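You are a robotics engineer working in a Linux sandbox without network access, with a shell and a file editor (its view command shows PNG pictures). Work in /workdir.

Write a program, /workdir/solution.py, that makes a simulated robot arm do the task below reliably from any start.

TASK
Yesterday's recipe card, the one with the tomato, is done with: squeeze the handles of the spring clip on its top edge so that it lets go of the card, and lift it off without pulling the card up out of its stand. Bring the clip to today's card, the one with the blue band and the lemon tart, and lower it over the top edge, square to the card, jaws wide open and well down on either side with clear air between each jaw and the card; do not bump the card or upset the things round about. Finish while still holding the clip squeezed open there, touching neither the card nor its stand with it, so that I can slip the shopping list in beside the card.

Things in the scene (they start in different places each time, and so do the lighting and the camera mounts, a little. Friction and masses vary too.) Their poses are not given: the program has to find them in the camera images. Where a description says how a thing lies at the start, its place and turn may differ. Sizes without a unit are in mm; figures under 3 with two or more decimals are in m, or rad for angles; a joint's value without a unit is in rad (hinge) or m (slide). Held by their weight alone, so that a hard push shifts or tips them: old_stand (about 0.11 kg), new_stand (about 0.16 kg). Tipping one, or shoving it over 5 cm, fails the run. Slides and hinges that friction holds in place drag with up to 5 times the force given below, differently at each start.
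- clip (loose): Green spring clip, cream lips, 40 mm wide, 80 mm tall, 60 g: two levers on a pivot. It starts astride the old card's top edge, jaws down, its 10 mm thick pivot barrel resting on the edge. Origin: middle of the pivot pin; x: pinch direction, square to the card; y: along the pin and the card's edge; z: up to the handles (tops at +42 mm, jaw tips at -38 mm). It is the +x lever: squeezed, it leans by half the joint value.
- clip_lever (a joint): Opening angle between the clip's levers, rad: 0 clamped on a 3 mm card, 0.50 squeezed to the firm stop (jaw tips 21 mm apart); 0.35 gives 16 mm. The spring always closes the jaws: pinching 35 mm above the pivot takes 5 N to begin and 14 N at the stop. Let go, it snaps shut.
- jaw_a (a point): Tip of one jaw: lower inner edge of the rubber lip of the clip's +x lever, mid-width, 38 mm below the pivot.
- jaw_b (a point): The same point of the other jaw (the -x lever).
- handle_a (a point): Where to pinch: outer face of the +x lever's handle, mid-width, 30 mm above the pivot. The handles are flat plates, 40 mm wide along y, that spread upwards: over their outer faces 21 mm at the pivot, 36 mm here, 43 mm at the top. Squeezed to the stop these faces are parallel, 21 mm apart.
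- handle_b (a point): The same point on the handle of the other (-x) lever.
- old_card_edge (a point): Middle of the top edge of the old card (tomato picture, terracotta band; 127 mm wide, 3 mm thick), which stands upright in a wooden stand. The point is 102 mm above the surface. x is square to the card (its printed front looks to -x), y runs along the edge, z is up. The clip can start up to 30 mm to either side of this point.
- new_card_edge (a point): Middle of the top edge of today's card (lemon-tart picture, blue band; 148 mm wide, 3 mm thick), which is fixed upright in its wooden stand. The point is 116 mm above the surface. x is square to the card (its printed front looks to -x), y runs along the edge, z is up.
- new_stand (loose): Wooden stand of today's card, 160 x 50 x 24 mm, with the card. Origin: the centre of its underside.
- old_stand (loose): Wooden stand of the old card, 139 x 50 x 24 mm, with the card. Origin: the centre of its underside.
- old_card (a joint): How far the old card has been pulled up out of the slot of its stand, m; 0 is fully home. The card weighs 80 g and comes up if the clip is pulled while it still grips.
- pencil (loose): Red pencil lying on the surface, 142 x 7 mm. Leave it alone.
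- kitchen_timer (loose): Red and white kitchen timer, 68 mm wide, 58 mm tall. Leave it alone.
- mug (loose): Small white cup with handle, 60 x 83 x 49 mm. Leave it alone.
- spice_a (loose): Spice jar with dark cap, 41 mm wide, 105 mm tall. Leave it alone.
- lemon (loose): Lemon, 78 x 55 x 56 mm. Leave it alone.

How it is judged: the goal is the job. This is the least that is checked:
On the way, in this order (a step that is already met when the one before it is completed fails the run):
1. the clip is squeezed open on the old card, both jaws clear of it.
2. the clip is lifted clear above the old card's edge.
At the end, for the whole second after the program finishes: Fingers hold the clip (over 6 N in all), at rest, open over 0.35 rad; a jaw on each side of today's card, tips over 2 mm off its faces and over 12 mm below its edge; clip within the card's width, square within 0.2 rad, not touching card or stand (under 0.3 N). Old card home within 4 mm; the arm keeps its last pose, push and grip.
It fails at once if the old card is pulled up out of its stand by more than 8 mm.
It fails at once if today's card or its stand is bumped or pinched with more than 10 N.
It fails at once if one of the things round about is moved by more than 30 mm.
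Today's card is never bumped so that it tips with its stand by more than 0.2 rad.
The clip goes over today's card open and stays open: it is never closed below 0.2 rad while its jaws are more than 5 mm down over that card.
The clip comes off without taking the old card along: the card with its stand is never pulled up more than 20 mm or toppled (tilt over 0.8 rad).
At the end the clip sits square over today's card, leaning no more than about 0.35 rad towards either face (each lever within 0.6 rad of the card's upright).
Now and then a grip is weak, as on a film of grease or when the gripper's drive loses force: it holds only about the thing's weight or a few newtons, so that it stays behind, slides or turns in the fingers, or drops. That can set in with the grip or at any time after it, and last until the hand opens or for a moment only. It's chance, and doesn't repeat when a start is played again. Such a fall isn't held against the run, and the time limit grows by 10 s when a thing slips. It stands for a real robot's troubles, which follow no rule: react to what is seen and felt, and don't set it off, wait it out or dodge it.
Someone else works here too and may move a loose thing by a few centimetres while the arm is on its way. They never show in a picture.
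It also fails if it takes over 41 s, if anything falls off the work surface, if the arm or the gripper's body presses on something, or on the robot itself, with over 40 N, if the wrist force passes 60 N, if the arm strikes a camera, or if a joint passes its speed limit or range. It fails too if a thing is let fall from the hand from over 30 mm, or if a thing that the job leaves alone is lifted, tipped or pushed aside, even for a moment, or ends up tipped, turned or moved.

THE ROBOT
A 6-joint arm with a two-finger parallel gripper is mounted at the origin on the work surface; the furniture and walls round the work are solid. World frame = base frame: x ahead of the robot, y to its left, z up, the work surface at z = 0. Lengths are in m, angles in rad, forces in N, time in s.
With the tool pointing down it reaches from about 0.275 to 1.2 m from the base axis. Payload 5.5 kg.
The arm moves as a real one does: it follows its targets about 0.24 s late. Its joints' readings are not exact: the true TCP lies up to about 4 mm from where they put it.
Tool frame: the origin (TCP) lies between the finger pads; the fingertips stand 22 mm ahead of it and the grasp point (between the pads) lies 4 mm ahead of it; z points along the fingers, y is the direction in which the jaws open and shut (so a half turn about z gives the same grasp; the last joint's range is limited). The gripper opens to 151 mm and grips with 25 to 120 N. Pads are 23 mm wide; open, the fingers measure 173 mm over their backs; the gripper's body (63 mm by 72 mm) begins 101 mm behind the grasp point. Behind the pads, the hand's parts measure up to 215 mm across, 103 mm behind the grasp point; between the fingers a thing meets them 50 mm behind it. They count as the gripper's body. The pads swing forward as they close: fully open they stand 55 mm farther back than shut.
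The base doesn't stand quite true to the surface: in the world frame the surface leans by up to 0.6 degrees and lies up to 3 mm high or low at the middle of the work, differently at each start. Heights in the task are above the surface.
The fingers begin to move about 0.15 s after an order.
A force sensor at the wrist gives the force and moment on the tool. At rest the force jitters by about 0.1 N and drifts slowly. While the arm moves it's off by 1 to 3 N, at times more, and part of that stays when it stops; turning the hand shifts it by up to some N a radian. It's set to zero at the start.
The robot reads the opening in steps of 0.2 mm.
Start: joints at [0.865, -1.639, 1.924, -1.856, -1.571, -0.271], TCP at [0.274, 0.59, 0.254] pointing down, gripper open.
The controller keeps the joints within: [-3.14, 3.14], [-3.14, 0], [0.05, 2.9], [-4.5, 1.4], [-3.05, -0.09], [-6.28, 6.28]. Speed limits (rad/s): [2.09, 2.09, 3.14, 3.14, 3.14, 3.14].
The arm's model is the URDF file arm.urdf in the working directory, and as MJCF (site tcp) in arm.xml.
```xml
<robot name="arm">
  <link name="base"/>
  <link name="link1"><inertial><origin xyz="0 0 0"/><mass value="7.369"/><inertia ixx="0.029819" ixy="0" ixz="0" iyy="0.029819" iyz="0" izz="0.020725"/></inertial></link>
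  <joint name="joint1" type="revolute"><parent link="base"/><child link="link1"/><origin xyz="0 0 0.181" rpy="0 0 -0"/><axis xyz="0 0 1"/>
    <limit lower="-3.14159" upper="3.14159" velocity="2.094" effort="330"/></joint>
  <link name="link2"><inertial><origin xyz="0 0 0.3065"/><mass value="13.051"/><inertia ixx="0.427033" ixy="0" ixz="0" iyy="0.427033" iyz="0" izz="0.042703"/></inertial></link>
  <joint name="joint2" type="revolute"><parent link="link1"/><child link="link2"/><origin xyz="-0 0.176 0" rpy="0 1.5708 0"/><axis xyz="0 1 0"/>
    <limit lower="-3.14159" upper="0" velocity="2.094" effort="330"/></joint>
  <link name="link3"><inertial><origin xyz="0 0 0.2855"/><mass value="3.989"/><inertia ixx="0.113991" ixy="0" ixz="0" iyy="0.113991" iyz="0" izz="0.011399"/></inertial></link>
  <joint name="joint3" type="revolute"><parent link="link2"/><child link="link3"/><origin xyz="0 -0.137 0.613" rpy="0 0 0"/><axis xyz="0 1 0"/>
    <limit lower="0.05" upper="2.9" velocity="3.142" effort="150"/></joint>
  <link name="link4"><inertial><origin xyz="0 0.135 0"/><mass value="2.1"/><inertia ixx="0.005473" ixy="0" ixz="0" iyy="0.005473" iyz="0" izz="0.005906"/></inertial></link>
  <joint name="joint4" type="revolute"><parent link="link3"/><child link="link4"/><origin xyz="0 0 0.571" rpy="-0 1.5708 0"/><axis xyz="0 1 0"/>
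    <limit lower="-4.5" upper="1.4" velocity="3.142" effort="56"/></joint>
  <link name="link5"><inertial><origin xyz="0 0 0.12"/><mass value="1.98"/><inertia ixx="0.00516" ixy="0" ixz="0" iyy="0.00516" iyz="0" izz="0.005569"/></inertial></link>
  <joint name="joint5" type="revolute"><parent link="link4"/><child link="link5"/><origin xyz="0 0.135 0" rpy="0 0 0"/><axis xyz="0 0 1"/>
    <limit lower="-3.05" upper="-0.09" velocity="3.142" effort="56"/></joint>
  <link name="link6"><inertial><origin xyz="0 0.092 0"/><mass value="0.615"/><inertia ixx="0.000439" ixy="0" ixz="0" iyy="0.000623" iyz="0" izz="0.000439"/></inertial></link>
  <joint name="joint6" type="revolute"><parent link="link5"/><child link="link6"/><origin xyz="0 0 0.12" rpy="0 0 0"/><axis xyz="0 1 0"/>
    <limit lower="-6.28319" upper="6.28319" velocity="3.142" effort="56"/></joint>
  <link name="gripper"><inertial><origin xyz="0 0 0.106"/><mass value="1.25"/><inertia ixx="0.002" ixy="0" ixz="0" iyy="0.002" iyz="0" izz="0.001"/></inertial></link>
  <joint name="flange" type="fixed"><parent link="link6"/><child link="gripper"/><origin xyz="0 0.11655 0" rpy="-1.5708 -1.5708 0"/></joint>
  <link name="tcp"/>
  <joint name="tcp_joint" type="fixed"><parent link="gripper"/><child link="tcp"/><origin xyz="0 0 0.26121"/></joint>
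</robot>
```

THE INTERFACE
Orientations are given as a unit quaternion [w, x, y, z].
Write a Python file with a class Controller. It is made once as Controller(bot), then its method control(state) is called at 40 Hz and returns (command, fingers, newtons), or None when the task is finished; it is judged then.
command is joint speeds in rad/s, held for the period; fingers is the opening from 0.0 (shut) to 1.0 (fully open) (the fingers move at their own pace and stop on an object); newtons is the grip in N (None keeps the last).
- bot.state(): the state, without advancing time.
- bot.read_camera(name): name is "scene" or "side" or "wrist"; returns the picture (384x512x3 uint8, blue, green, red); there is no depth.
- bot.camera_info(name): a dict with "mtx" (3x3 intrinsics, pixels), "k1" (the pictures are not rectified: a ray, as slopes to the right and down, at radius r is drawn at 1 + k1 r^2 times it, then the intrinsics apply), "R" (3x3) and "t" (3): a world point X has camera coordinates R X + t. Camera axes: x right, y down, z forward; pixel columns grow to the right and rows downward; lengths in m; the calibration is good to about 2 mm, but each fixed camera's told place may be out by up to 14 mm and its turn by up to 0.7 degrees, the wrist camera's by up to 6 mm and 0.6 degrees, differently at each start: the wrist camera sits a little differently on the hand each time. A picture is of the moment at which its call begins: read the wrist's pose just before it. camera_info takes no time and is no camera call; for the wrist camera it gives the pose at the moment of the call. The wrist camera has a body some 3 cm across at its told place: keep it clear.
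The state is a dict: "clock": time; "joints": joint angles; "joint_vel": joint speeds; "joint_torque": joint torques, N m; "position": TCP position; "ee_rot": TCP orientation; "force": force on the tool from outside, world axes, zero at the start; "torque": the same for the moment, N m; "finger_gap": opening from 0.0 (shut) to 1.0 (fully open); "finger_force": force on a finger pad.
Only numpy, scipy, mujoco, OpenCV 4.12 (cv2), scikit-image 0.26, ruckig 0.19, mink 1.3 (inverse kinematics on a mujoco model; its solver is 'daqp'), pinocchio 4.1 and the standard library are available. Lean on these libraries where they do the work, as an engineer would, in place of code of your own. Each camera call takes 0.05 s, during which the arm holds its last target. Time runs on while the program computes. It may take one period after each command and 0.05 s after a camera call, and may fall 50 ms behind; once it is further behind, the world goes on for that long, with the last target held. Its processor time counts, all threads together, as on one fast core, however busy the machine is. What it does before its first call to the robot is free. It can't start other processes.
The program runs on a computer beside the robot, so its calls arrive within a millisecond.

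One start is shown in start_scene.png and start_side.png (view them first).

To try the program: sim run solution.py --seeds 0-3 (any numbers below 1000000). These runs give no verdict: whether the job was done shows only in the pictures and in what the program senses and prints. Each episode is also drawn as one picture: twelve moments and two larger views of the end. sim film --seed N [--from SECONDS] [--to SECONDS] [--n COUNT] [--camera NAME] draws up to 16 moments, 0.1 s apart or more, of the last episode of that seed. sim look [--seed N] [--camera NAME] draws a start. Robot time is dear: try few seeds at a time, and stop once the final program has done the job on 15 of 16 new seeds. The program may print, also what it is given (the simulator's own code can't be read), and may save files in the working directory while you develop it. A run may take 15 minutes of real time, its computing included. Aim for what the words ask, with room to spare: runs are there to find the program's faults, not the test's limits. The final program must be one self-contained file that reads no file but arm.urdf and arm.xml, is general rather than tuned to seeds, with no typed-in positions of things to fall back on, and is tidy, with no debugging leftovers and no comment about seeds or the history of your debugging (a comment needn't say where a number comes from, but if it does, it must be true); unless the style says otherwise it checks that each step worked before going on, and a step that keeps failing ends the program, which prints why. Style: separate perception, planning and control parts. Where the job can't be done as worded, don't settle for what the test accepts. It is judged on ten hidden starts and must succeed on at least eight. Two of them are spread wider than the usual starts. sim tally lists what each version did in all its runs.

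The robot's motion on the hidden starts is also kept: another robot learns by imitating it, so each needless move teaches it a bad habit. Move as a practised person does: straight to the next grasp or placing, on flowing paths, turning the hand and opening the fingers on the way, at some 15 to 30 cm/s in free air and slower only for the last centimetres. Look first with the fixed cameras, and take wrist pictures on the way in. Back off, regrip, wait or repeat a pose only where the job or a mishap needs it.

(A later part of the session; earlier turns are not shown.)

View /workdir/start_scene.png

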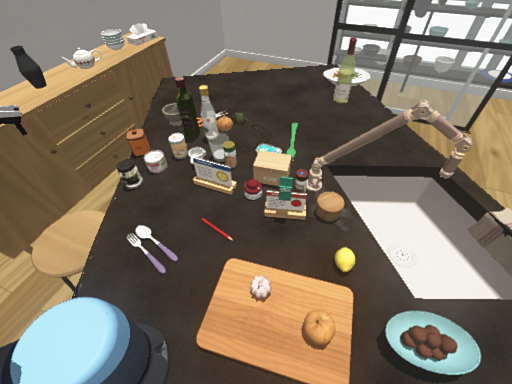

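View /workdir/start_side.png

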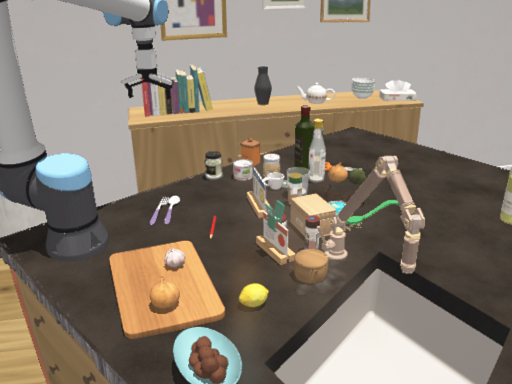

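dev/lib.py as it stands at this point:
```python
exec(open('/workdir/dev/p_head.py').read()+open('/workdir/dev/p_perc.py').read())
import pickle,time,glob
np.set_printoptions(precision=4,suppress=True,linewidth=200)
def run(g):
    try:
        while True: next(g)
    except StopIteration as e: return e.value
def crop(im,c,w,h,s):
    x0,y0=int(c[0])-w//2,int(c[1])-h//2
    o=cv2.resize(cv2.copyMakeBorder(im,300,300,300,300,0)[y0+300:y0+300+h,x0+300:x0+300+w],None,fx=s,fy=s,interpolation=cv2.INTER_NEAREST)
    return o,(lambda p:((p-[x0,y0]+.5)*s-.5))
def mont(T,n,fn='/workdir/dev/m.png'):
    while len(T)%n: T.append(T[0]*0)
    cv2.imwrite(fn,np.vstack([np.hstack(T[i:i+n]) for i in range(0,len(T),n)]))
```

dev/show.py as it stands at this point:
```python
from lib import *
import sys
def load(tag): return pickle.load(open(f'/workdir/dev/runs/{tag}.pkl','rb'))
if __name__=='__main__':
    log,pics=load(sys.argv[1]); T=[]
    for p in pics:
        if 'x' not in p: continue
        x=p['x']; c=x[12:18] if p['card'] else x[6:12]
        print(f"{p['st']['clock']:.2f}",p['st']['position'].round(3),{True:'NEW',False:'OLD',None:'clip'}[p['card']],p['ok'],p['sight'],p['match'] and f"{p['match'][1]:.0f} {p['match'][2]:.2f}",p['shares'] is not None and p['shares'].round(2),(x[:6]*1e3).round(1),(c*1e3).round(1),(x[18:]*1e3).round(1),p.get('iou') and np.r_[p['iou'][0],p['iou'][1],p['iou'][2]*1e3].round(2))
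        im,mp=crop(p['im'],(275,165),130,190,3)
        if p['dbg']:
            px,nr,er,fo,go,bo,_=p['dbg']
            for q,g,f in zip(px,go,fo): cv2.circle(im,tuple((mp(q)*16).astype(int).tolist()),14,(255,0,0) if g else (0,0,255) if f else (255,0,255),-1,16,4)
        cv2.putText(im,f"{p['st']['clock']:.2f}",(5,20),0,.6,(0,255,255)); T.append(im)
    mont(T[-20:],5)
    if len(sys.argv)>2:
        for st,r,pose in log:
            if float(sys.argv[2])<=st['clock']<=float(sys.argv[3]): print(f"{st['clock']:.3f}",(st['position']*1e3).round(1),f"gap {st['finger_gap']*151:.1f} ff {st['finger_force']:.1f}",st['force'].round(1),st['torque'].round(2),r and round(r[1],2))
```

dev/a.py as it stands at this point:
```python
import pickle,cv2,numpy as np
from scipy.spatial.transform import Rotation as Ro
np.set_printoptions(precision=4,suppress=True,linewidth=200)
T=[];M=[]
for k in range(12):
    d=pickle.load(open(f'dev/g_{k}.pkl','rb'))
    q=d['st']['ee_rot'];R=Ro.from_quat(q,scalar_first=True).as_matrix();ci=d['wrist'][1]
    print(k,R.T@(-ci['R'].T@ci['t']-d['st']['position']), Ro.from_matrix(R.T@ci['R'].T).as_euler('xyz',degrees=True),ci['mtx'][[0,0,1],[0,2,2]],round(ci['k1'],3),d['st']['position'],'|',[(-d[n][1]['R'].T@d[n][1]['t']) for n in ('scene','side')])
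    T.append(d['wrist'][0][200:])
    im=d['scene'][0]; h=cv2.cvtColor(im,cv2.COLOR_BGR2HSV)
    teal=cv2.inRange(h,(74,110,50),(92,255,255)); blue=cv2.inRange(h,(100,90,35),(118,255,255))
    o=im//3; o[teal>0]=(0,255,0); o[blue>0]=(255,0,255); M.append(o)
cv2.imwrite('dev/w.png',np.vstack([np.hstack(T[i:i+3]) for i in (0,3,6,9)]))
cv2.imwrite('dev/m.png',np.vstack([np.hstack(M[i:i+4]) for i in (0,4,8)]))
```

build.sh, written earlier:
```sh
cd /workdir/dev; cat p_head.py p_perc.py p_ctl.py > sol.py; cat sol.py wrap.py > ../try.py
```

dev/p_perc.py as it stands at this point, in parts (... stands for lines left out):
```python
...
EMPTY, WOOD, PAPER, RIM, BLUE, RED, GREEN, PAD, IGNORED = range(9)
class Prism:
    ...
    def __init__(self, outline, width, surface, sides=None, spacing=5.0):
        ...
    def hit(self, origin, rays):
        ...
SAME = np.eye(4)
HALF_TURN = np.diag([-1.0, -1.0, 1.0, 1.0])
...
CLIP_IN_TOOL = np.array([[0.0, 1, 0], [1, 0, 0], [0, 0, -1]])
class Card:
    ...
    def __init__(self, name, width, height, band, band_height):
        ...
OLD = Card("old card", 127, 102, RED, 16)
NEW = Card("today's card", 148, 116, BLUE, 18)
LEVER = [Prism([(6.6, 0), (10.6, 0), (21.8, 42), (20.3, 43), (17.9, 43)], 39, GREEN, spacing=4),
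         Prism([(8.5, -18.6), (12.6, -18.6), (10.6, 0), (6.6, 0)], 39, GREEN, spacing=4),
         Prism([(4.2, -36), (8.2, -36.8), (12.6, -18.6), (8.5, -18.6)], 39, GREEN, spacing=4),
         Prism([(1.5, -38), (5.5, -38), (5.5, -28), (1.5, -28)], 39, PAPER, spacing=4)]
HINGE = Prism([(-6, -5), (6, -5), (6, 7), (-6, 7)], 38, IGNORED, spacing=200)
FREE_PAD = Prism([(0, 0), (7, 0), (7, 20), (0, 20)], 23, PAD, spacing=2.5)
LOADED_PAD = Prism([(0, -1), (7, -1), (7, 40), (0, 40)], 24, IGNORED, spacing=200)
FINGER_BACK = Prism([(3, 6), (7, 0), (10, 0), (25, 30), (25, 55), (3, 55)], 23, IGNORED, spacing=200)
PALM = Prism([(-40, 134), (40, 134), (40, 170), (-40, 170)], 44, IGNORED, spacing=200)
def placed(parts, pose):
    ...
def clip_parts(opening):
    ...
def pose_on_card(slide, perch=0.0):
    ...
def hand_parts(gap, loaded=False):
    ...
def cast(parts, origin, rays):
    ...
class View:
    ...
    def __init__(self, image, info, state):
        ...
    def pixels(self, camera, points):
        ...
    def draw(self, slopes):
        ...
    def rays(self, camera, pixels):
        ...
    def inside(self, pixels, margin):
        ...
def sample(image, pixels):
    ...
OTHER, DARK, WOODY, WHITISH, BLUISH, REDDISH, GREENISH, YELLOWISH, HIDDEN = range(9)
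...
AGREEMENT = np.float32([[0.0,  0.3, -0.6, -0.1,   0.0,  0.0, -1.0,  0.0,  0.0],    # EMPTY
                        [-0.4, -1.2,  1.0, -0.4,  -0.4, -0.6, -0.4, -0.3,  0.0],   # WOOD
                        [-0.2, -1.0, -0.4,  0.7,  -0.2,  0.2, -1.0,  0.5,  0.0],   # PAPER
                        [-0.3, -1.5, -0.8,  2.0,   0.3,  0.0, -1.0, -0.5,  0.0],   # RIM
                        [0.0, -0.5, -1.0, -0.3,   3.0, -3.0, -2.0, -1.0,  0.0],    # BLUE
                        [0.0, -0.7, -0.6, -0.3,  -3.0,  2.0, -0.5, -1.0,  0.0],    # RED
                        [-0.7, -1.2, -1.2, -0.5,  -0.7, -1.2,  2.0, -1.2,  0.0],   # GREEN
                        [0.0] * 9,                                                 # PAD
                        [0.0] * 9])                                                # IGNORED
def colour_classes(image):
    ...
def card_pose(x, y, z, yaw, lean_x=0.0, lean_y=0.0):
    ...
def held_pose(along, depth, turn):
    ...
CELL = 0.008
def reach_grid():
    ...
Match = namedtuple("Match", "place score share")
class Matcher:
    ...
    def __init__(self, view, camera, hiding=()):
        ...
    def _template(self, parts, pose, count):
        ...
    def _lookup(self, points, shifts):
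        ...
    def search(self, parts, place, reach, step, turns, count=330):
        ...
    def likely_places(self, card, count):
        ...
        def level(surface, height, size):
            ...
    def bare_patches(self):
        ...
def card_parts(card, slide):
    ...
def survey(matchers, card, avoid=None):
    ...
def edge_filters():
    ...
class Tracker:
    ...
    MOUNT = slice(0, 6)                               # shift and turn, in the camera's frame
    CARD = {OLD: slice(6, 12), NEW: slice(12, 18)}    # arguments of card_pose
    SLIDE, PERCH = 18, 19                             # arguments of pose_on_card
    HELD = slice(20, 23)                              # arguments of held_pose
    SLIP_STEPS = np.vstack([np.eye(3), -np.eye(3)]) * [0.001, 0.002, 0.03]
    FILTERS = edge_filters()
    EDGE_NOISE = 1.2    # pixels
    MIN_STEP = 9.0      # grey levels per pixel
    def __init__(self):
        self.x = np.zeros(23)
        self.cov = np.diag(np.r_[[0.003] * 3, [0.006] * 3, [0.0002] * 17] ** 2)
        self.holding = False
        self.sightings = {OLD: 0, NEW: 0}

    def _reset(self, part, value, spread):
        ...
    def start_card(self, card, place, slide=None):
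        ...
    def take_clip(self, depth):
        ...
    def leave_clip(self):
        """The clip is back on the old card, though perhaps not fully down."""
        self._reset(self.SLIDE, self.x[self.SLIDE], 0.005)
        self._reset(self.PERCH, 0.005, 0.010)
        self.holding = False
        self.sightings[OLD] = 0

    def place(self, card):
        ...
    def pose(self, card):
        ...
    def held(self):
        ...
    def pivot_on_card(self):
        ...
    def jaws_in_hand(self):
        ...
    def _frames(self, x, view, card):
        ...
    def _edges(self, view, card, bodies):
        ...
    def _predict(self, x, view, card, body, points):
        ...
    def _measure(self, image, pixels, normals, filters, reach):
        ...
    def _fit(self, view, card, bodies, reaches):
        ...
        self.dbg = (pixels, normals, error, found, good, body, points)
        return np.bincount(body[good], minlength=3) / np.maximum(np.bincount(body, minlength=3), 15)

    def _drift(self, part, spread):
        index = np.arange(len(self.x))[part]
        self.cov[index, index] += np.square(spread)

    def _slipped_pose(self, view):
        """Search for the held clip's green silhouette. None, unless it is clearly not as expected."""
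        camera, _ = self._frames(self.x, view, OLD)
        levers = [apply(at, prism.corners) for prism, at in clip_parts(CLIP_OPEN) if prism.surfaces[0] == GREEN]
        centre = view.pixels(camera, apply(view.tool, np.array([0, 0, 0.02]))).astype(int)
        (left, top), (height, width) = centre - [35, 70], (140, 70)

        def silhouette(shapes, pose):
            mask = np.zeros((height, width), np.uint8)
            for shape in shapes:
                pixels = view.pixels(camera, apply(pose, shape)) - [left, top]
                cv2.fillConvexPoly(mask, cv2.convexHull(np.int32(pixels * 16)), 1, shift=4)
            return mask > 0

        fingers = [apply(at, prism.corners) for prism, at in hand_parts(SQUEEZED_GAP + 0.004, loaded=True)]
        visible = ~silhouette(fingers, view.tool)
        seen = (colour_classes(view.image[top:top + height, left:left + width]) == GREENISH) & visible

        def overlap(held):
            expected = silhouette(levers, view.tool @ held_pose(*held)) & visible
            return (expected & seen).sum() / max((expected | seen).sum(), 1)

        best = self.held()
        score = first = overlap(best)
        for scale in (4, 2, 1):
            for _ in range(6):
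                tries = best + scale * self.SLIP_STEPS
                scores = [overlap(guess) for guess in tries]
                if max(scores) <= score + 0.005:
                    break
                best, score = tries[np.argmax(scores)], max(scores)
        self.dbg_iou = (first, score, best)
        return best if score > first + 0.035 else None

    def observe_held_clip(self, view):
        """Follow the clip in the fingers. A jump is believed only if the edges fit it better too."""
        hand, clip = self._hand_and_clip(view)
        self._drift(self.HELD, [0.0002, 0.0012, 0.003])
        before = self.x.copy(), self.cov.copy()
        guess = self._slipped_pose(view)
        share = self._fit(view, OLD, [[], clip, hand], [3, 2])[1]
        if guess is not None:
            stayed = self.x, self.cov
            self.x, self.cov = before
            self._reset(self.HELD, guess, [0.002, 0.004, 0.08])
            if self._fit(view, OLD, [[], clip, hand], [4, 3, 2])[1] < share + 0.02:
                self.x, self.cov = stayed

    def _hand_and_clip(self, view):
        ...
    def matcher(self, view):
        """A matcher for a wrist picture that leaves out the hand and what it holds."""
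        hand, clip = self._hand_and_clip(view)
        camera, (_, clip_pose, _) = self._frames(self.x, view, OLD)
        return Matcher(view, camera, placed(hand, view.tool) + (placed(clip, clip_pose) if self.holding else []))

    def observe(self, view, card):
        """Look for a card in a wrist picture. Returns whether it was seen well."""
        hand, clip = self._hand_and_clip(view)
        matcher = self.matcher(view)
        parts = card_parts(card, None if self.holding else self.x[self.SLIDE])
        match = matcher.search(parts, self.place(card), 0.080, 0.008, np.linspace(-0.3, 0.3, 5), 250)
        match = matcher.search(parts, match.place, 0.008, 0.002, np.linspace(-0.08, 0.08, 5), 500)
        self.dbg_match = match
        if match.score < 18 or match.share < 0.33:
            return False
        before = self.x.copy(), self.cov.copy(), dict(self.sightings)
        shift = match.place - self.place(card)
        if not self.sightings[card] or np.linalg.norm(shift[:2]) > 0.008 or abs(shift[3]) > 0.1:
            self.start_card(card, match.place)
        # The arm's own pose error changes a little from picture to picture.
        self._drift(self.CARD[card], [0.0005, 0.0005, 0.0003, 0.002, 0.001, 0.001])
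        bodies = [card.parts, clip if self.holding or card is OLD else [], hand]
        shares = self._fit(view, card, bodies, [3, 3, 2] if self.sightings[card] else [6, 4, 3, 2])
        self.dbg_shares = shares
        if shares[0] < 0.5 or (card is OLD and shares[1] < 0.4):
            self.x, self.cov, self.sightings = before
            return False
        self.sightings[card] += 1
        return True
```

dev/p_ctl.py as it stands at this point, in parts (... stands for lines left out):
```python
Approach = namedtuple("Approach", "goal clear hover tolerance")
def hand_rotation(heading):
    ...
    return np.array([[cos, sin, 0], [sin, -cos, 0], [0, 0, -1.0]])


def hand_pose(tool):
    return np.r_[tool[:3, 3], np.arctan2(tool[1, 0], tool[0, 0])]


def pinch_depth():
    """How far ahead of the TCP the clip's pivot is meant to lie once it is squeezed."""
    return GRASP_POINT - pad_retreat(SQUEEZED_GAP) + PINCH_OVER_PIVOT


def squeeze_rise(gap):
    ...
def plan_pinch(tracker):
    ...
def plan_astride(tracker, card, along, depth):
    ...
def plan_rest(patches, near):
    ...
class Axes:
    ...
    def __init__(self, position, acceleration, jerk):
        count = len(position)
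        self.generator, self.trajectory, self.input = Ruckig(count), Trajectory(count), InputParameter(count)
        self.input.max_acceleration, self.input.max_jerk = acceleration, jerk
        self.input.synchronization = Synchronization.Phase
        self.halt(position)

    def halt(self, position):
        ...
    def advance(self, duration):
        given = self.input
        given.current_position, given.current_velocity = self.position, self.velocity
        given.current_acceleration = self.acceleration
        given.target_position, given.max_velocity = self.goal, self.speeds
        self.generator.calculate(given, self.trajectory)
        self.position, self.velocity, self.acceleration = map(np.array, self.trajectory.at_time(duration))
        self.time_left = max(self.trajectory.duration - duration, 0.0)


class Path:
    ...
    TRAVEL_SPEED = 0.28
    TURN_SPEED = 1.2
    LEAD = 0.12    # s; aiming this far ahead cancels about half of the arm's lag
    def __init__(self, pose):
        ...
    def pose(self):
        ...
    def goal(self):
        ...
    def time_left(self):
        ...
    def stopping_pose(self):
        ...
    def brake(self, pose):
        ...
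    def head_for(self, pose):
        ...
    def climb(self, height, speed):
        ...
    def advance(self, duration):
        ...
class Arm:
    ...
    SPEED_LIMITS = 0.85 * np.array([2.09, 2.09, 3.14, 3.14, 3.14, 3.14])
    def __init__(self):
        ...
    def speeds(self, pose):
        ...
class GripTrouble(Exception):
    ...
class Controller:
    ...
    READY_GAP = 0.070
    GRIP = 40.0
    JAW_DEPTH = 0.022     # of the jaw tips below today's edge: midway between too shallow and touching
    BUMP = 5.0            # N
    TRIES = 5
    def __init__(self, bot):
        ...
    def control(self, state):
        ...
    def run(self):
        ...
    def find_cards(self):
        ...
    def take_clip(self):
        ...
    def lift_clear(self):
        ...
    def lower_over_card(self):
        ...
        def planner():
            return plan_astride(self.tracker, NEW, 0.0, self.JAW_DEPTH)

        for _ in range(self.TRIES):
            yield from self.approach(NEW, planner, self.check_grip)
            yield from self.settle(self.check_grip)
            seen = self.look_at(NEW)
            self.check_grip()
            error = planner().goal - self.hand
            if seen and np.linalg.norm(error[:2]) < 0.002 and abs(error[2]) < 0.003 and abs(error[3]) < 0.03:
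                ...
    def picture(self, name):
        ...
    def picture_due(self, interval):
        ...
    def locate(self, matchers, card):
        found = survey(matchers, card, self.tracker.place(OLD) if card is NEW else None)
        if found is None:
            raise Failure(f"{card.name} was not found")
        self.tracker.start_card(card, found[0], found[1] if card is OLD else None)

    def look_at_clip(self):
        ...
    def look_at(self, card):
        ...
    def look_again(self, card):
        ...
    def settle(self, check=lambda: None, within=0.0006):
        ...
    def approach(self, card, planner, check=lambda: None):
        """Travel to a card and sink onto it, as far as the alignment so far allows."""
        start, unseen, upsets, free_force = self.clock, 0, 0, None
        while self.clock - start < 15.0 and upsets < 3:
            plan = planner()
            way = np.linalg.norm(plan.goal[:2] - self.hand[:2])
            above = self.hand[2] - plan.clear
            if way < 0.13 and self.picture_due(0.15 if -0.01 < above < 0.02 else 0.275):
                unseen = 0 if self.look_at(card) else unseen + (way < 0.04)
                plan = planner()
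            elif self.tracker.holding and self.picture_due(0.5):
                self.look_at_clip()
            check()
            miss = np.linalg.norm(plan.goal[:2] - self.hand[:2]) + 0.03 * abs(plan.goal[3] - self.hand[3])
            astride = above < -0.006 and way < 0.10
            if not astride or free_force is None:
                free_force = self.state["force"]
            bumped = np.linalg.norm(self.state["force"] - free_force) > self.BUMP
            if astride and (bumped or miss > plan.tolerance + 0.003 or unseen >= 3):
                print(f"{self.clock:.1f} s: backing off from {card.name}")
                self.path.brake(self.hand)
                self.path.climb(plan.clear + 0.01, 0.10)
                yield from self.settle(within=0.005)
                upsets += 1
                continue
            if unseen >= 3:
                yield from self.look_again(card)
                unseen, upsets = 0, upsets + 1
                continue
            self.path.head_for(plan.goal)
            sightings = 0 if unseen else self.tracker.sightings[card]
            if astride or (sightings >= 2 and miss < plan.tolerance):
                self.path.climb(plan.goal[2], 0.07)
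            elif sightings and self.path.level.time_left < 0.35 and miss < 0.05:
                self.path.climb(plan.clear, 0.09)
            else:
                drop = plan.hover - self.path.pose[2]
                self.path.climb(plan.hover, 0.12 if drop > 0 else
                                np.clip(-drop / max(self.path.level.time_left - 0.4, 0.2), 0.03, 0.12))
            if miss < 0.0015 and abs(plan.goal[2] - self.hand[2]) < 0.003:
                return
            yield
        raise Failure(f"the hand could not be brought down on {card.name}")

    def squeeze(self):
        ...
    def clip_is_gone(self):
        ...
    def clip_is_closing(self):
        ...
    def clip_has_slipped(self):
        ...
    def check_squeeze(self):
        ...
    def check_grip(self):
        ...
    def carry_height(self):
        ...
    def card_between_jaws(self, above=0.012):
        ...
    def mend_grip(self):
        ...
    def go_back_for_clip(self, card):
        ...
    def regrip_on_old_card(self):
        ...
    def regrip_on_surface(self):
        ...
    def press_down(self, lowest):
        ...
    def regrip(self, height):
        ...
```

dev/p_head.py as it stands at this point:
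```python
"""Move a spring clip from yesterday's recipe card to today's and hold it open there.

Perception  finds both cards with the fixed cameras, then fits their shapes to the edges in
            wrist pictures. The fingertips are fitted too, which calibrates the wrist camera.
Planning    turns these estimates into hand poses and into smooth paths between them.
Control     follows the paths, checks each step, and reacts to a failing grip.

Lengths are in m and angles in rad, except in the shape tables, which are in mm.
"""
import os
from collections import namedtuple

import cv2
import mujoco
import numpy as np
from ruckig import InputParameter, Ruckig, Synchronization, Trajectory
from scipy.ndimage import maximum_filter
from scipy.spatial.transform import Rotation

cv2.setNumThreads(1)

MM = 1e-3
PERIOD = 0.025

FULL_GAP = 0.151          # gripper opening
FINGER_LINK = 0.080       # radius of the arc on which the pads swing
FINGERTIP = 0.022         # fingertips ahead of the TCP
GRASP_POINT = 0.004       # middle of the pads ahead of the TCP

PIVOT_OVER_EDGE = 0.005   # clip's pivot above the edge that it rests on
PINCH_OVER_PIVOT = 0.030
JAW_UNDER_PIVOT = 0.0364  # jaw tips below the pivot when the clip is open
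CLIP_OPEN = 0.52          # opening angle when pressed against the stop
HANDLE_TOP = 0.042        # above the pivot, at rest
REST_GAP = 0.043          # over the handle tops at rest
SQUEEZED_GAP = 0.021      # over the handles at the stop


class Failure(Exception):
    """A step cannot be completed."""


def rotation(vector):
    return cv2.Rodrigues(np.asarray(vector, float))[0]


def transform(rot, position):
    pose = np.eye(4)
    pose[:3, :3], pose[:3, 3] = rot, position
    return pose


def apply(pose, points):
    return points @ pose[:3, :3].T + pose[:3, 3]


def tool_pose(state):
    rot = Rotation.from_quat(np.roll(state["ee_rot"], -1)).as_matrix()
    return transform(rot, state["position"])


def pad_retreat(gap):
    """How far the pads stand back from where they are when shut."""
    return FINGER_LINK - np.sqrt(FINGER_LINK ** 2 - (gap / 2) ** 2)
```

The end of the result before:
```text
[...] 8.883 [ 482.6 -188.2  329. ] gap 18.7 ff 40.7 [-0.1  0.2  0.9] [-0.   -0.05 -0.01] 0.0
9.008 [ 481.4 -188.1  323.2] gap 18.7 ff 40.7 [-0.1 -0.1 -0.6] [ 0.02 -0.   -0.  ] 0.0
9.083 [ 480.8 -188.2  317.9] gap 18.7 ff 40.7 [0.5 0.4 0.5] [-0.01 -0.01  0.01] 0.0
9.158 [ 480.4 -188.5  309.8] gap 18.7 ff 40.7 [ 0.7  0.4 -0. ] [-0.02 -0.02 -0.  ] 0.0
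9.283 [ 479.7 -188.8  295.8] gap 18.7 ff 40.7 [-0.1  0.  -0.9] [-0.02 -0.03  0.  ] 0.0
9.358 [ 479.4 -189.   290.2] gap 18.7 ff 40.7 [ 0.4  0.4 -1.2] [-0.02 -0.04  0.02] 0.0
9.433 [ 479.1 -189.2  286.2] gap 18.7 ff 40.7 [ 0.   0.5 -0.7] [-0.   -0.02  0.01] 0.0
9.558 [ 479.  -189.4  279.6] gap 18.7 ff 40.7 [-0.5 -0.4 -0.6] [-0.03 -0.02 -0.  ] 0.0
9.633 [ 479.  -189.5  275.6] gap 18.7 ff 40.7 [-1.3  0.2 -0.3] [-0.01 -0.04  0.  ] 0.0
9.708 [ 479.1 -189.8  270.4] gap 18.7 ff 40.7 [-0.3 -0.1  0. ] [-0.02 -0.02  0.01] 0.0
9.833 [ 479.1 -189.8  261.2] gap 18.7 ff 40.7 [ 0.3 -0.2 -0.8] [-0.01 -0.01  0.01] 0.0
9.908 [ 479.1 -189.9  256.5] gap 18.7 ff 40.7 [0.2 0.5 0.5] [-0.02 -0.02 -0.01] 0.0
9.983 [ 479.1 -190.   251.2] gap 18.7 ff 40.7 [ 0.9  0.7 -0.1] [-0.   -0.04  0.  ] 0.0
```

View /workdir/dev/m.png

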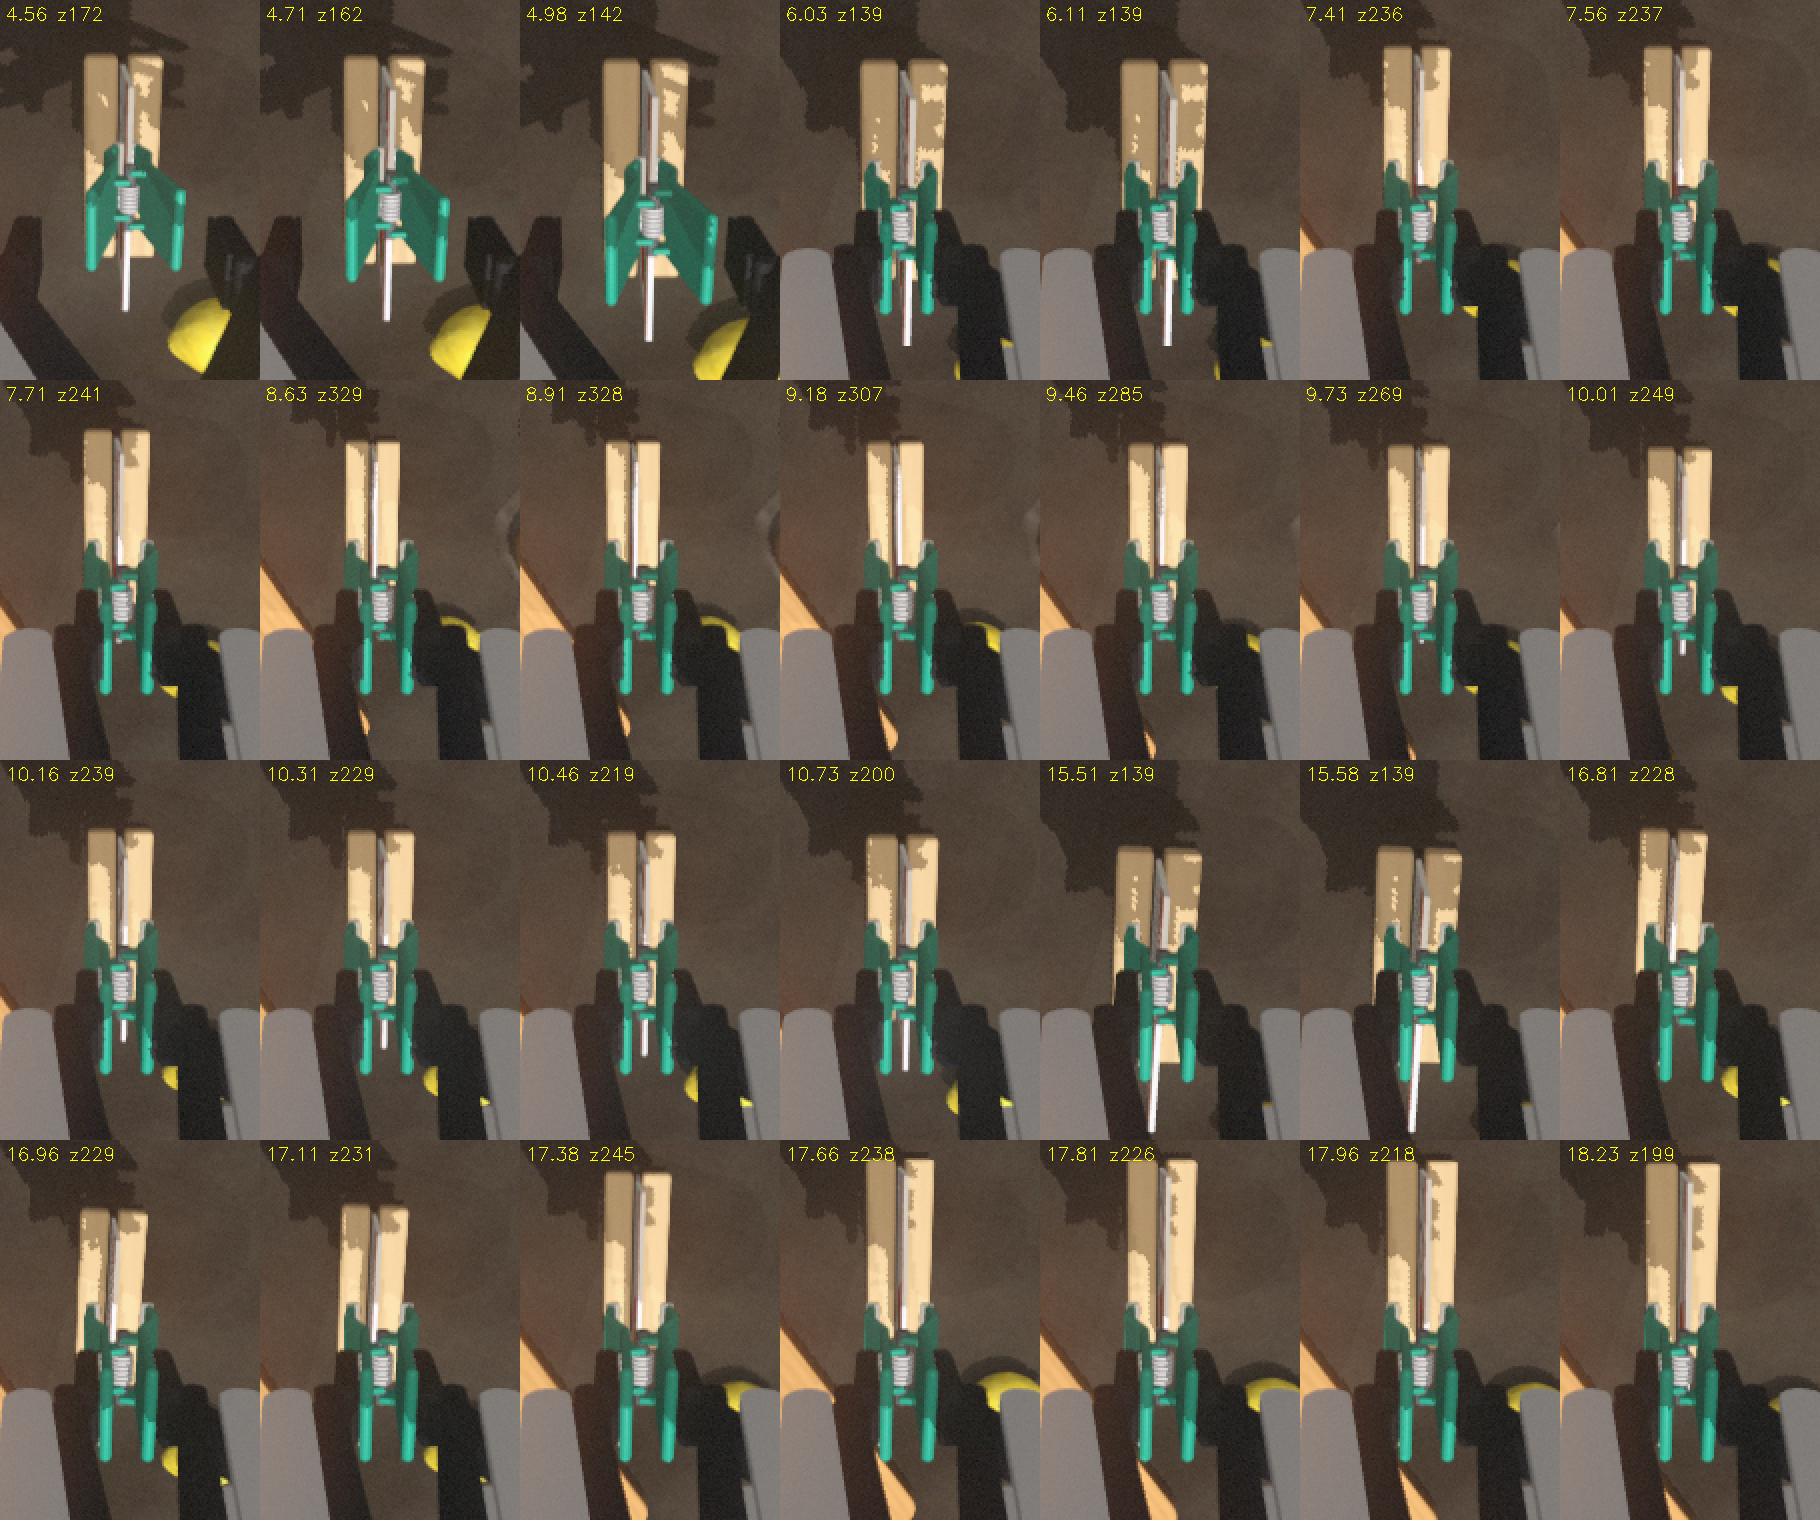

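```bash
cd /workdir/dev; python - <<'E'
s=open('p_perc.py').read()
s=s.replace('''    def _slipped_pose(''','''    def calibrate(self, view):
        """Find the open fingertips, which tells how the camera really sits on the hand."""
        bodies = [[], [], hand_parts(view.gap)]
        body, points, normals, filters = self._edges(view, OLD, bodies)
        image, line = view.image.astype(np.float32), np.arange(-14, 15)
        shifts = np.stack(np.meshgrid(line, line), -1).reshape(-1, 1, 2)
        scores = []
        for distance in (-0.004, 0.0, 0.004):
            pixels = self._predict(np.r_[0, 0, distance, 0, 0, 0, self.x[6:]], view, OLD, body, points) + shifts
            steps = np.einsum("knc,nc->kn", sample(image, pixels + normals) - sample(image, pixels - normals), filters)
            score = np.tanh(steps / 40).sum(1)
            scores.append((score.max(), *shifts[score.argmax(), 0], distance))
        _, right, down, distance = max(scores)
        before = self.x.copy(), self.cov.copy()
        reach = np.linalg.norm(apply(view.tool, points).mean(0) - view.told[:3, 3])
        self.x[:3] = [-right * reach / view.focal[0], -down * reach / view.focal[1], distance]
        self.dbg_cal = self._fit(view, OLD, bodies, [3, 2, 2])[2]
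        self.calibrated = self.dbg_cal > 0.7
        if not self.calibrated:
            self.x, self.cov = before

    def _slipped_pose(''')
s=s.replace("        self.holding = False\n        self.sightings = {","        self.calibrated = self.holding = False\n        self.sightings = {")
s=s.replace('''        hand, clip = self._hand_and_clip(view)
        matcher = self.matcher(view)
''','''        if not self.calibrated:
            self.calibrate(view)
        if not self.calibrated:
            return False
        hand, clip = self._hand_and_clip(view)
        matcher = self.matcher(view)
''')
s=s.replace("[0.003] * 3, [0.006] * 3","[0.004] * 3, [0.006] * 3")
open('p_perc.py','w').write(s)
s=open('p_ctl.py').read()
s=s.replace('''        given = self.input
''','''        if max(np.abs(self.goal - self.position).max(), np.abs(self.velocity).max()) < 1e-6:
            self.halt(self.goal)
            return
        given = self.input
''').replace('''        self.generator.calculate(given, self.trajectory)
''','''        try:
            given.synchronization = Synchronization.Phase
            self.generator.calculate(given, self.trajectory)
        except RuckigError:    # a vanishingly small move may not synchronise
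            given.synchronization = Synchronization.No
            self.generator.calculate(given, self.trajectory)
''').replace("        self.input.synchronization = Synchronization.Phase\n","")
open('p_ctl.py','w').write(s)
s=open('p_head.py').read()
s=s.replace("Ruckig, Sync","Ruckig, RuckigError, Sync"); open('p_head.py','w').write(s)
E
cat > t6.py <<'E'
from lib import *
from show import load
for f in sorted(glob.glob('runs/*.pkl')):
    pics=load(f[5:10])[1]; P=[p for p in pics if 'x' in p and not p['holding'] and abs(p['st']['finger_gap']-.463)<.01][:8]
    o=[]
    for p in P:
        tr=Tracker(); v=View(p['im'],p['ci'],p['st']); t=time.process_time(); tr.calibrate(v); t=time.process_time()-t
        cam,_=tr._frames(tr.x,v,OLD); u=v.pixels(cam,apply(v.tool,np.array([0,0,.014])))-v.pixels(v.told,apply(v.tool,np.array([0,0,.014])))
        o.append(f'{tr.dbg_cal:.2f}({u[0]:.1f},{u[1]:.1f},{tr.x[2]*1e3:.0f})')
    print(f[5:10],f'{t:.3f}',*o)
E
OMP_NUM_THREADS=1 python t6.py; python -c "from ruckig import RuckigError,Synchronization; print(Synchronization.No)"
```

```text
00226 0.013 0.98(-4.9,3.1,1) 0.98(-4.9,3.1,1) 0.98(-4.9,3.1,1) 1.00(-4.8,3.1,1) 1.00(-4.8,3.1,2) 0.98(-4.8,3.1,2) 0.98(-4.9,3.2,1)
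04794 0.013 0.97(1.6,-5.3,0) 0.95(1.7,-5.5,1) 0.95(1.4,-5.6,-1) 0.97(1.6,-5.2,0) 0.97(1.6,-5.5,0) 1.00(1.7,-5.3,0) 0.97(1.6,-5.0,0)
05742 0.011 0.93(-0.4,-0.4,6) 0.95(-0.7,-0.7,4) 0.97(-0.6,-0.4,6) 1.00(-0.6,-0.5,5) 1.00(-0.7,-0.6,5) 0.97(-0.6,-0.5,6) 0.97(-0.7,-0.5,5) 0.97(-0.6,-0.5,5)
12300 0.011 0.92(4.3,0.8,4) 0.97(4.3,0.6,4) 0.97(4.3,0.9,4) 1.00(4.3,0.8,4) 0.97(4.3,0.6,4) 0.97(4.3,0.7,4) 0.97(4.3,0.7,4) 0.97(4.3,0.7,4)
22517 0.011 1.00(-0.5,5.3,5) 0.97(-0.6,5.1,4) 0.95(-0.6,5.0,4) 0.95(-0.6,5.0,3) 0.97(-0.6,5.1,4) 0.98(-0.6,5.1,4) 0.97(-0.7,5.1,4) 0.98(-0.6,5.2,4)
28449 0.012 1.00(1.1,3.0,1) 1.00(1.2,3.0,1) 0.97(1.2,3.1,1) 1.00(1.2,3.1,1) 0.97(1.2,3.2,2) 1.00(1.2,3.0,1) 0.97(1.2,3.0,1) 0.97(1.2,3.0,1)
30759 0.011 1.00(-6.4,1.3,5) 0.95(-6.5,1.5,5) 0.98(-6.5,1.3,5) 0.98(-6.4,1.3,5) 0.98(-6.5,1.4,5) 0.98(-6.5,1.4,5) 0.98(-6.5,1.3,5) 0.98(-6.4,1.4,5)
40208 0.010 1.00(-5.1,2.6,-2) 0.98(-5.1,2.5,-2) 0.98(-5.1,2.5,-3) 1.00(-5.1,2.6,-2) 0.98(-5.1,2.5,-2) 1.00(-5.1,2.7,-3) 0.98(-5.1,2.5,-3) 1.00(-5.1,2.7,-2)
60106 0.010 1.00(-0.4,-2.9,-3) 1.00(-0.4,-2.8,-3) 0.97(-0.4,-2.9,-3) 0.97(-0.4,-2.9,-3) 1.00(-0.4,-2.9,-3) 0.97(-0.4,-3.0,-3) 1.00(-0.4,-3.0,-3) 0.95(-0.4,-3.0,-3)
60549 0.010 0.97(0.2,1.1,5) 0.88(-0.0,0.8,4) 0.85(-0.0,1.0,4) 0.85(0.1,0.7,3) 0.93(0.1,1.1,4) 0.95(0.1,1.2,4) 0.93(0.1,1.0,4)
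78475 0.011 0.97(2.7,4.7,-1) 1.00(2.6,4.6,-2) 0.97(2.6,4.4,-2) 0.90(2.6,4.8,-1) 0.92(2.6,5.0,-1) 0.92(2.6,4.8,-1) 0.95(2.6,4.6,-1) 0.90(2.6,4.7,-2)
86573 0.011 1.00(1.3,4.7,-0) 0.97(1.3,4.5,-0) 1.00(1.2,4.7,-0) 0.95(1.2,4.5,0) 1.00(1.3,4.9,-0) 0.97(1.2,4.9,-0) 0.95(1.3,4.5,-0) 0.97(1.3,4.6,-0)
94561 0.011 0.97(3.2,-0.0,3) 0.97(3.2,-0.0,3) 0.97(3.1,-0.1,3) 0.97(3.2,-0.0,3) 0.97(3.2,0.1,3) 0.97(3.2,-0.1,3) 1.00(3.2,0.0,3) 0.97(3.2,-0.0,3)
Traceback (most recent call last):
  File "<string>", line 1, in <module>
    from ruckig import RuckigError,Synchronization; print(Synchronization.No)
    ^^^^^^^^^^^^^^^^^^^^^^^^^^^^^^^^^^^^^^^^^^^^^^
ImportError: libstdc++.so.6: cannot open shared object file: No such file or directory
```

```bash
cd /workdir/dev; python - <<'E'
s=open('p_perc.py').read()
s=s.replace("return best if score > first + 0.035 else None","return best if score > max(first + 0.035, 0.6) else None")
s=s.replace('''        share = self._fit(view, OLD, [[], clip, hand], [3, 2])[1]
        if guess is not None:
            stayed = self.x, self.cov
            self.x, self.cov = before
            self._reset(self.HELD, guess, [0.002, 0.004, 0.08])
            if self._fit(view, OLD, [[], clip, hand], [4, 3, 2])[1] < share + 0.02:
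                self.x, self.cov = stayed
''','''        share = self._fit(view, OLD, [[], clip, hand], [3, 2])[1]
        kept = (self.x, self.cov) if share > 0.5 else before
        if guess is not None:
            self.x, self.cov = before[0].copy(), before[1].copy()
            self._reset(self.HELD, guess, [0.002, 0.004, 0.08])
            if self._fit(view, OLD, [[], clip, hand], [4, 3, 2])[1] > max(share + 0.02, 0.5):
                return
        self.x, self.cov = kept
''')
s=s.replace("(card is OLD and shares[1] < 0.4)","(card is OLD and not self.holding and shares[1] < 0.4)")
open('p_perc.py','w').write(s)
s=open('p_ctl.py').read()
s=s.replace("found[1] if card is OLD else None","found[1] if card is OLD and not self.tracker.holding else None")
s=s.replace("miss = np.linalg.norm(plan.goal[:2] - self.hand[:2]) + 0.03 * abs(plan.goal[3] - self.hand[3])","miss = misalignment(self.hand, plan.goal)")
s=s.replace('''def pinch_depth''','''def misalignment(pose, goal):
    """Level distance from a goal; an error across the card counts most, one along it least."""
    along, across, _ = (goal - pose)[:3] @ hand_rotation(goal[3])
    return np.hypot(0.5 * along, across) + 0.03 * abs(goal[3] - pose[3])


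def pinch_depth''')
s=s.replace('''            error = planner().goal - self.hand
            if seen and np.linalg.norm(error[:2]) < 0.002 and abs(error[2]) < 0.003 and abs(error[3]) < 0.03:''','''            goal = planner().goal
            if seen and misalignment(self.hand, goal) < 0.002 and abs(goal[2] - self.hand[2]) < 0.003:''')
open('p_ctl.py','w').write(s)
E
cat > fault.py <<'E'

_B2=Controller
_pp=plan_pinch
_off=[{'slid':.011,'behind':.040}.get(MODE,0)]
def plan_pinch(t):
    a=_pp(t); g=a.goal.copy(); g[2]+=_off[0]
    return a._replace(goal=g,clear=max(a.clear,g[2]+.002))
class Controller(_B2):
    weak=0; z0=None
    def control(s,st):
        r=super().control(st)
        if r is None: return r
        if s.tracker.holding:
            _off[0]=0
            if s.z0 is None: s.z0=s.hand.copy()
            d=s.hand-s.z0
            if s.weak==0 and {'grip':True,'lift':d[2]>.014,'air':np.linalg.norm(d[:2])>.06,'blip':np.linalg.norm(d[:2])>.06}.get(MODE): s.weak=1; s.t0=s.clock; print('fault on',round(s.clock,2))
        if s.weak==1 and (r[1]>.05/.151 or (MODE=='blip' and s.clock>s.t0+.3)): s.weak=2; print('fault off',round(s.clock,2))
        return (r[0],max(r[1],.0405/.151),r[2]) if s.weak==1 else r
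E
sh build.sh; cd ..; python -c "
import cv2,mujoco
from ruckig import RuckigError,Synchronization; print(Synchronization.No)"
s=15; for m in none grip lift air slid behind; do (echo "MODE='$m'"; cat try.py dev/fault.py) > dev/f_$m.py; echo == $m; sim run dev/f_$m.py --seeds $s | cut -c1-220; s=$((s+1)); done
```

```text
Synchronization.No
== none
seed 15: ran (10.97 s, 0.12 s of it while the program computed)
  peaks (forces smoothed over 0.04 s; joint_speed as a share of its limit): {'wrist_N': 4.22, 'joint_speed': 0.35}
  printed:
    end 9.5 jaws [ -0.3   0.2 -21.6] held [  1.7  29.8 -21.4] gap 18.9 pics 24 misses 1 minshare [0.53, 0.69]
    tag 30759
seed 15 drawn, picture: /workdir/pics/film_31_15.png
1 run
== grip
seed 16: ran (13.84 s, 0.12 s of it while the program computed)
  peaks (forces smoothed over 0.04 s; joint_speed as a share of its limit): {'wrist_N': 2.13, 'joint_speed': 0.35}; upsets: ['new_stand was moved 20 mm at 1.9 s']
  printed:
    fault on 5.29
    6.7 s: the fingers do not hold the clip open
    fault off 6.72
    end 12.3 jaws [ -0.2   0.3 -21.4] held [  1.7  31.3 -19.2] gap 18.7 pics 26 misses 0 minshare [0.48, 0.8]
    tag 22517
seed 16 drawn, picture: /workdir/pics/film_32_16.png
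1 run
== lift
seed 17: ran (15.85 s, 0.1 s of it while the program computed)
  peaks (forces smoothed over 0.04 s; joint_speed as a share of its limit): {'wrist_N': 7.46, 'joint_speed': 0.32}
  printed:
    fault on 5.03
    5.3 s: the fingers do not hold the clip open
    fault off 9.15
    end 14.3 jaws [ -0.2   0.1 -21.8] held [  1.6  28.2 -16.6] gap 18.9 pics 29 misses 0 minshare [0.67, 0.91]
    tag 52839
seed 17 drawn, picture: /workdir/pics/film_33_17.png
1 run
== air
seed 18: ran (17.66 s, 0.08 s of it while the program computed)
  peaks (forces smoothed over 0.04 s; joint_speed as a share of its limit): {'wrist_N': 6.41, 'joint_speed': 0.33}; upsets: ['new_stand was moved 35 mm at 8.9 s']
  printed:
    fault on 6.73
    7.0 s: the fingers do not hold the clip open
    fault off 11.18
    end 16.2 jaws [ -0.5   0.2 -21.4] held [ 1.4 28.  -4. ] gap 18.9 pics 31 misses 0 minshare [0.59, 0.62]
    tag 12293
seed 18 drawn, picture: /workdir/pics/film_34_18.png
1 run
== slid
seed 19: ran (10.73 s, 0.08 s of it while the program computed)
  peaks (forces smoothed over 0.04 s; joint_speed as a share of its limit): {'wrist_N': 5.82, 'joint_speed': 0.29}
  printed:
    end 9.2 jaws [ -0.3   0.1 -21.6] held [  1.6  40.7 -22.7] gap 18.2 pics 24 misses 1 minshare [0.6, 0.6]
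    tag 07655
seed 19 drawn, picture: /workdir/pics/film_35_19.png
1 run
== behind
seed 20: ran (12.73 s, 0.11 s of it while the program computed)
  peaks (forces smoothed over 0.04 s; joint_speed as a share of its limit): {'wrist_N': 4.17, 'joint_speed': 0.36}; upsets: ['new_stand was moved 26 mm at 1.6 s']
  printed:
    5.3 s: the clip is not in the fingers
    end 11.2 jaws [ -0.2   0.1 -21.7] held [  2.1  29.2 -18.8] gap 18.9 pics 27 misses 0 minshare [0.75, 0.89]
    tag 48126
seed 20 drawn, picture: /workdir/pics/film_36_20.png
1 run
```

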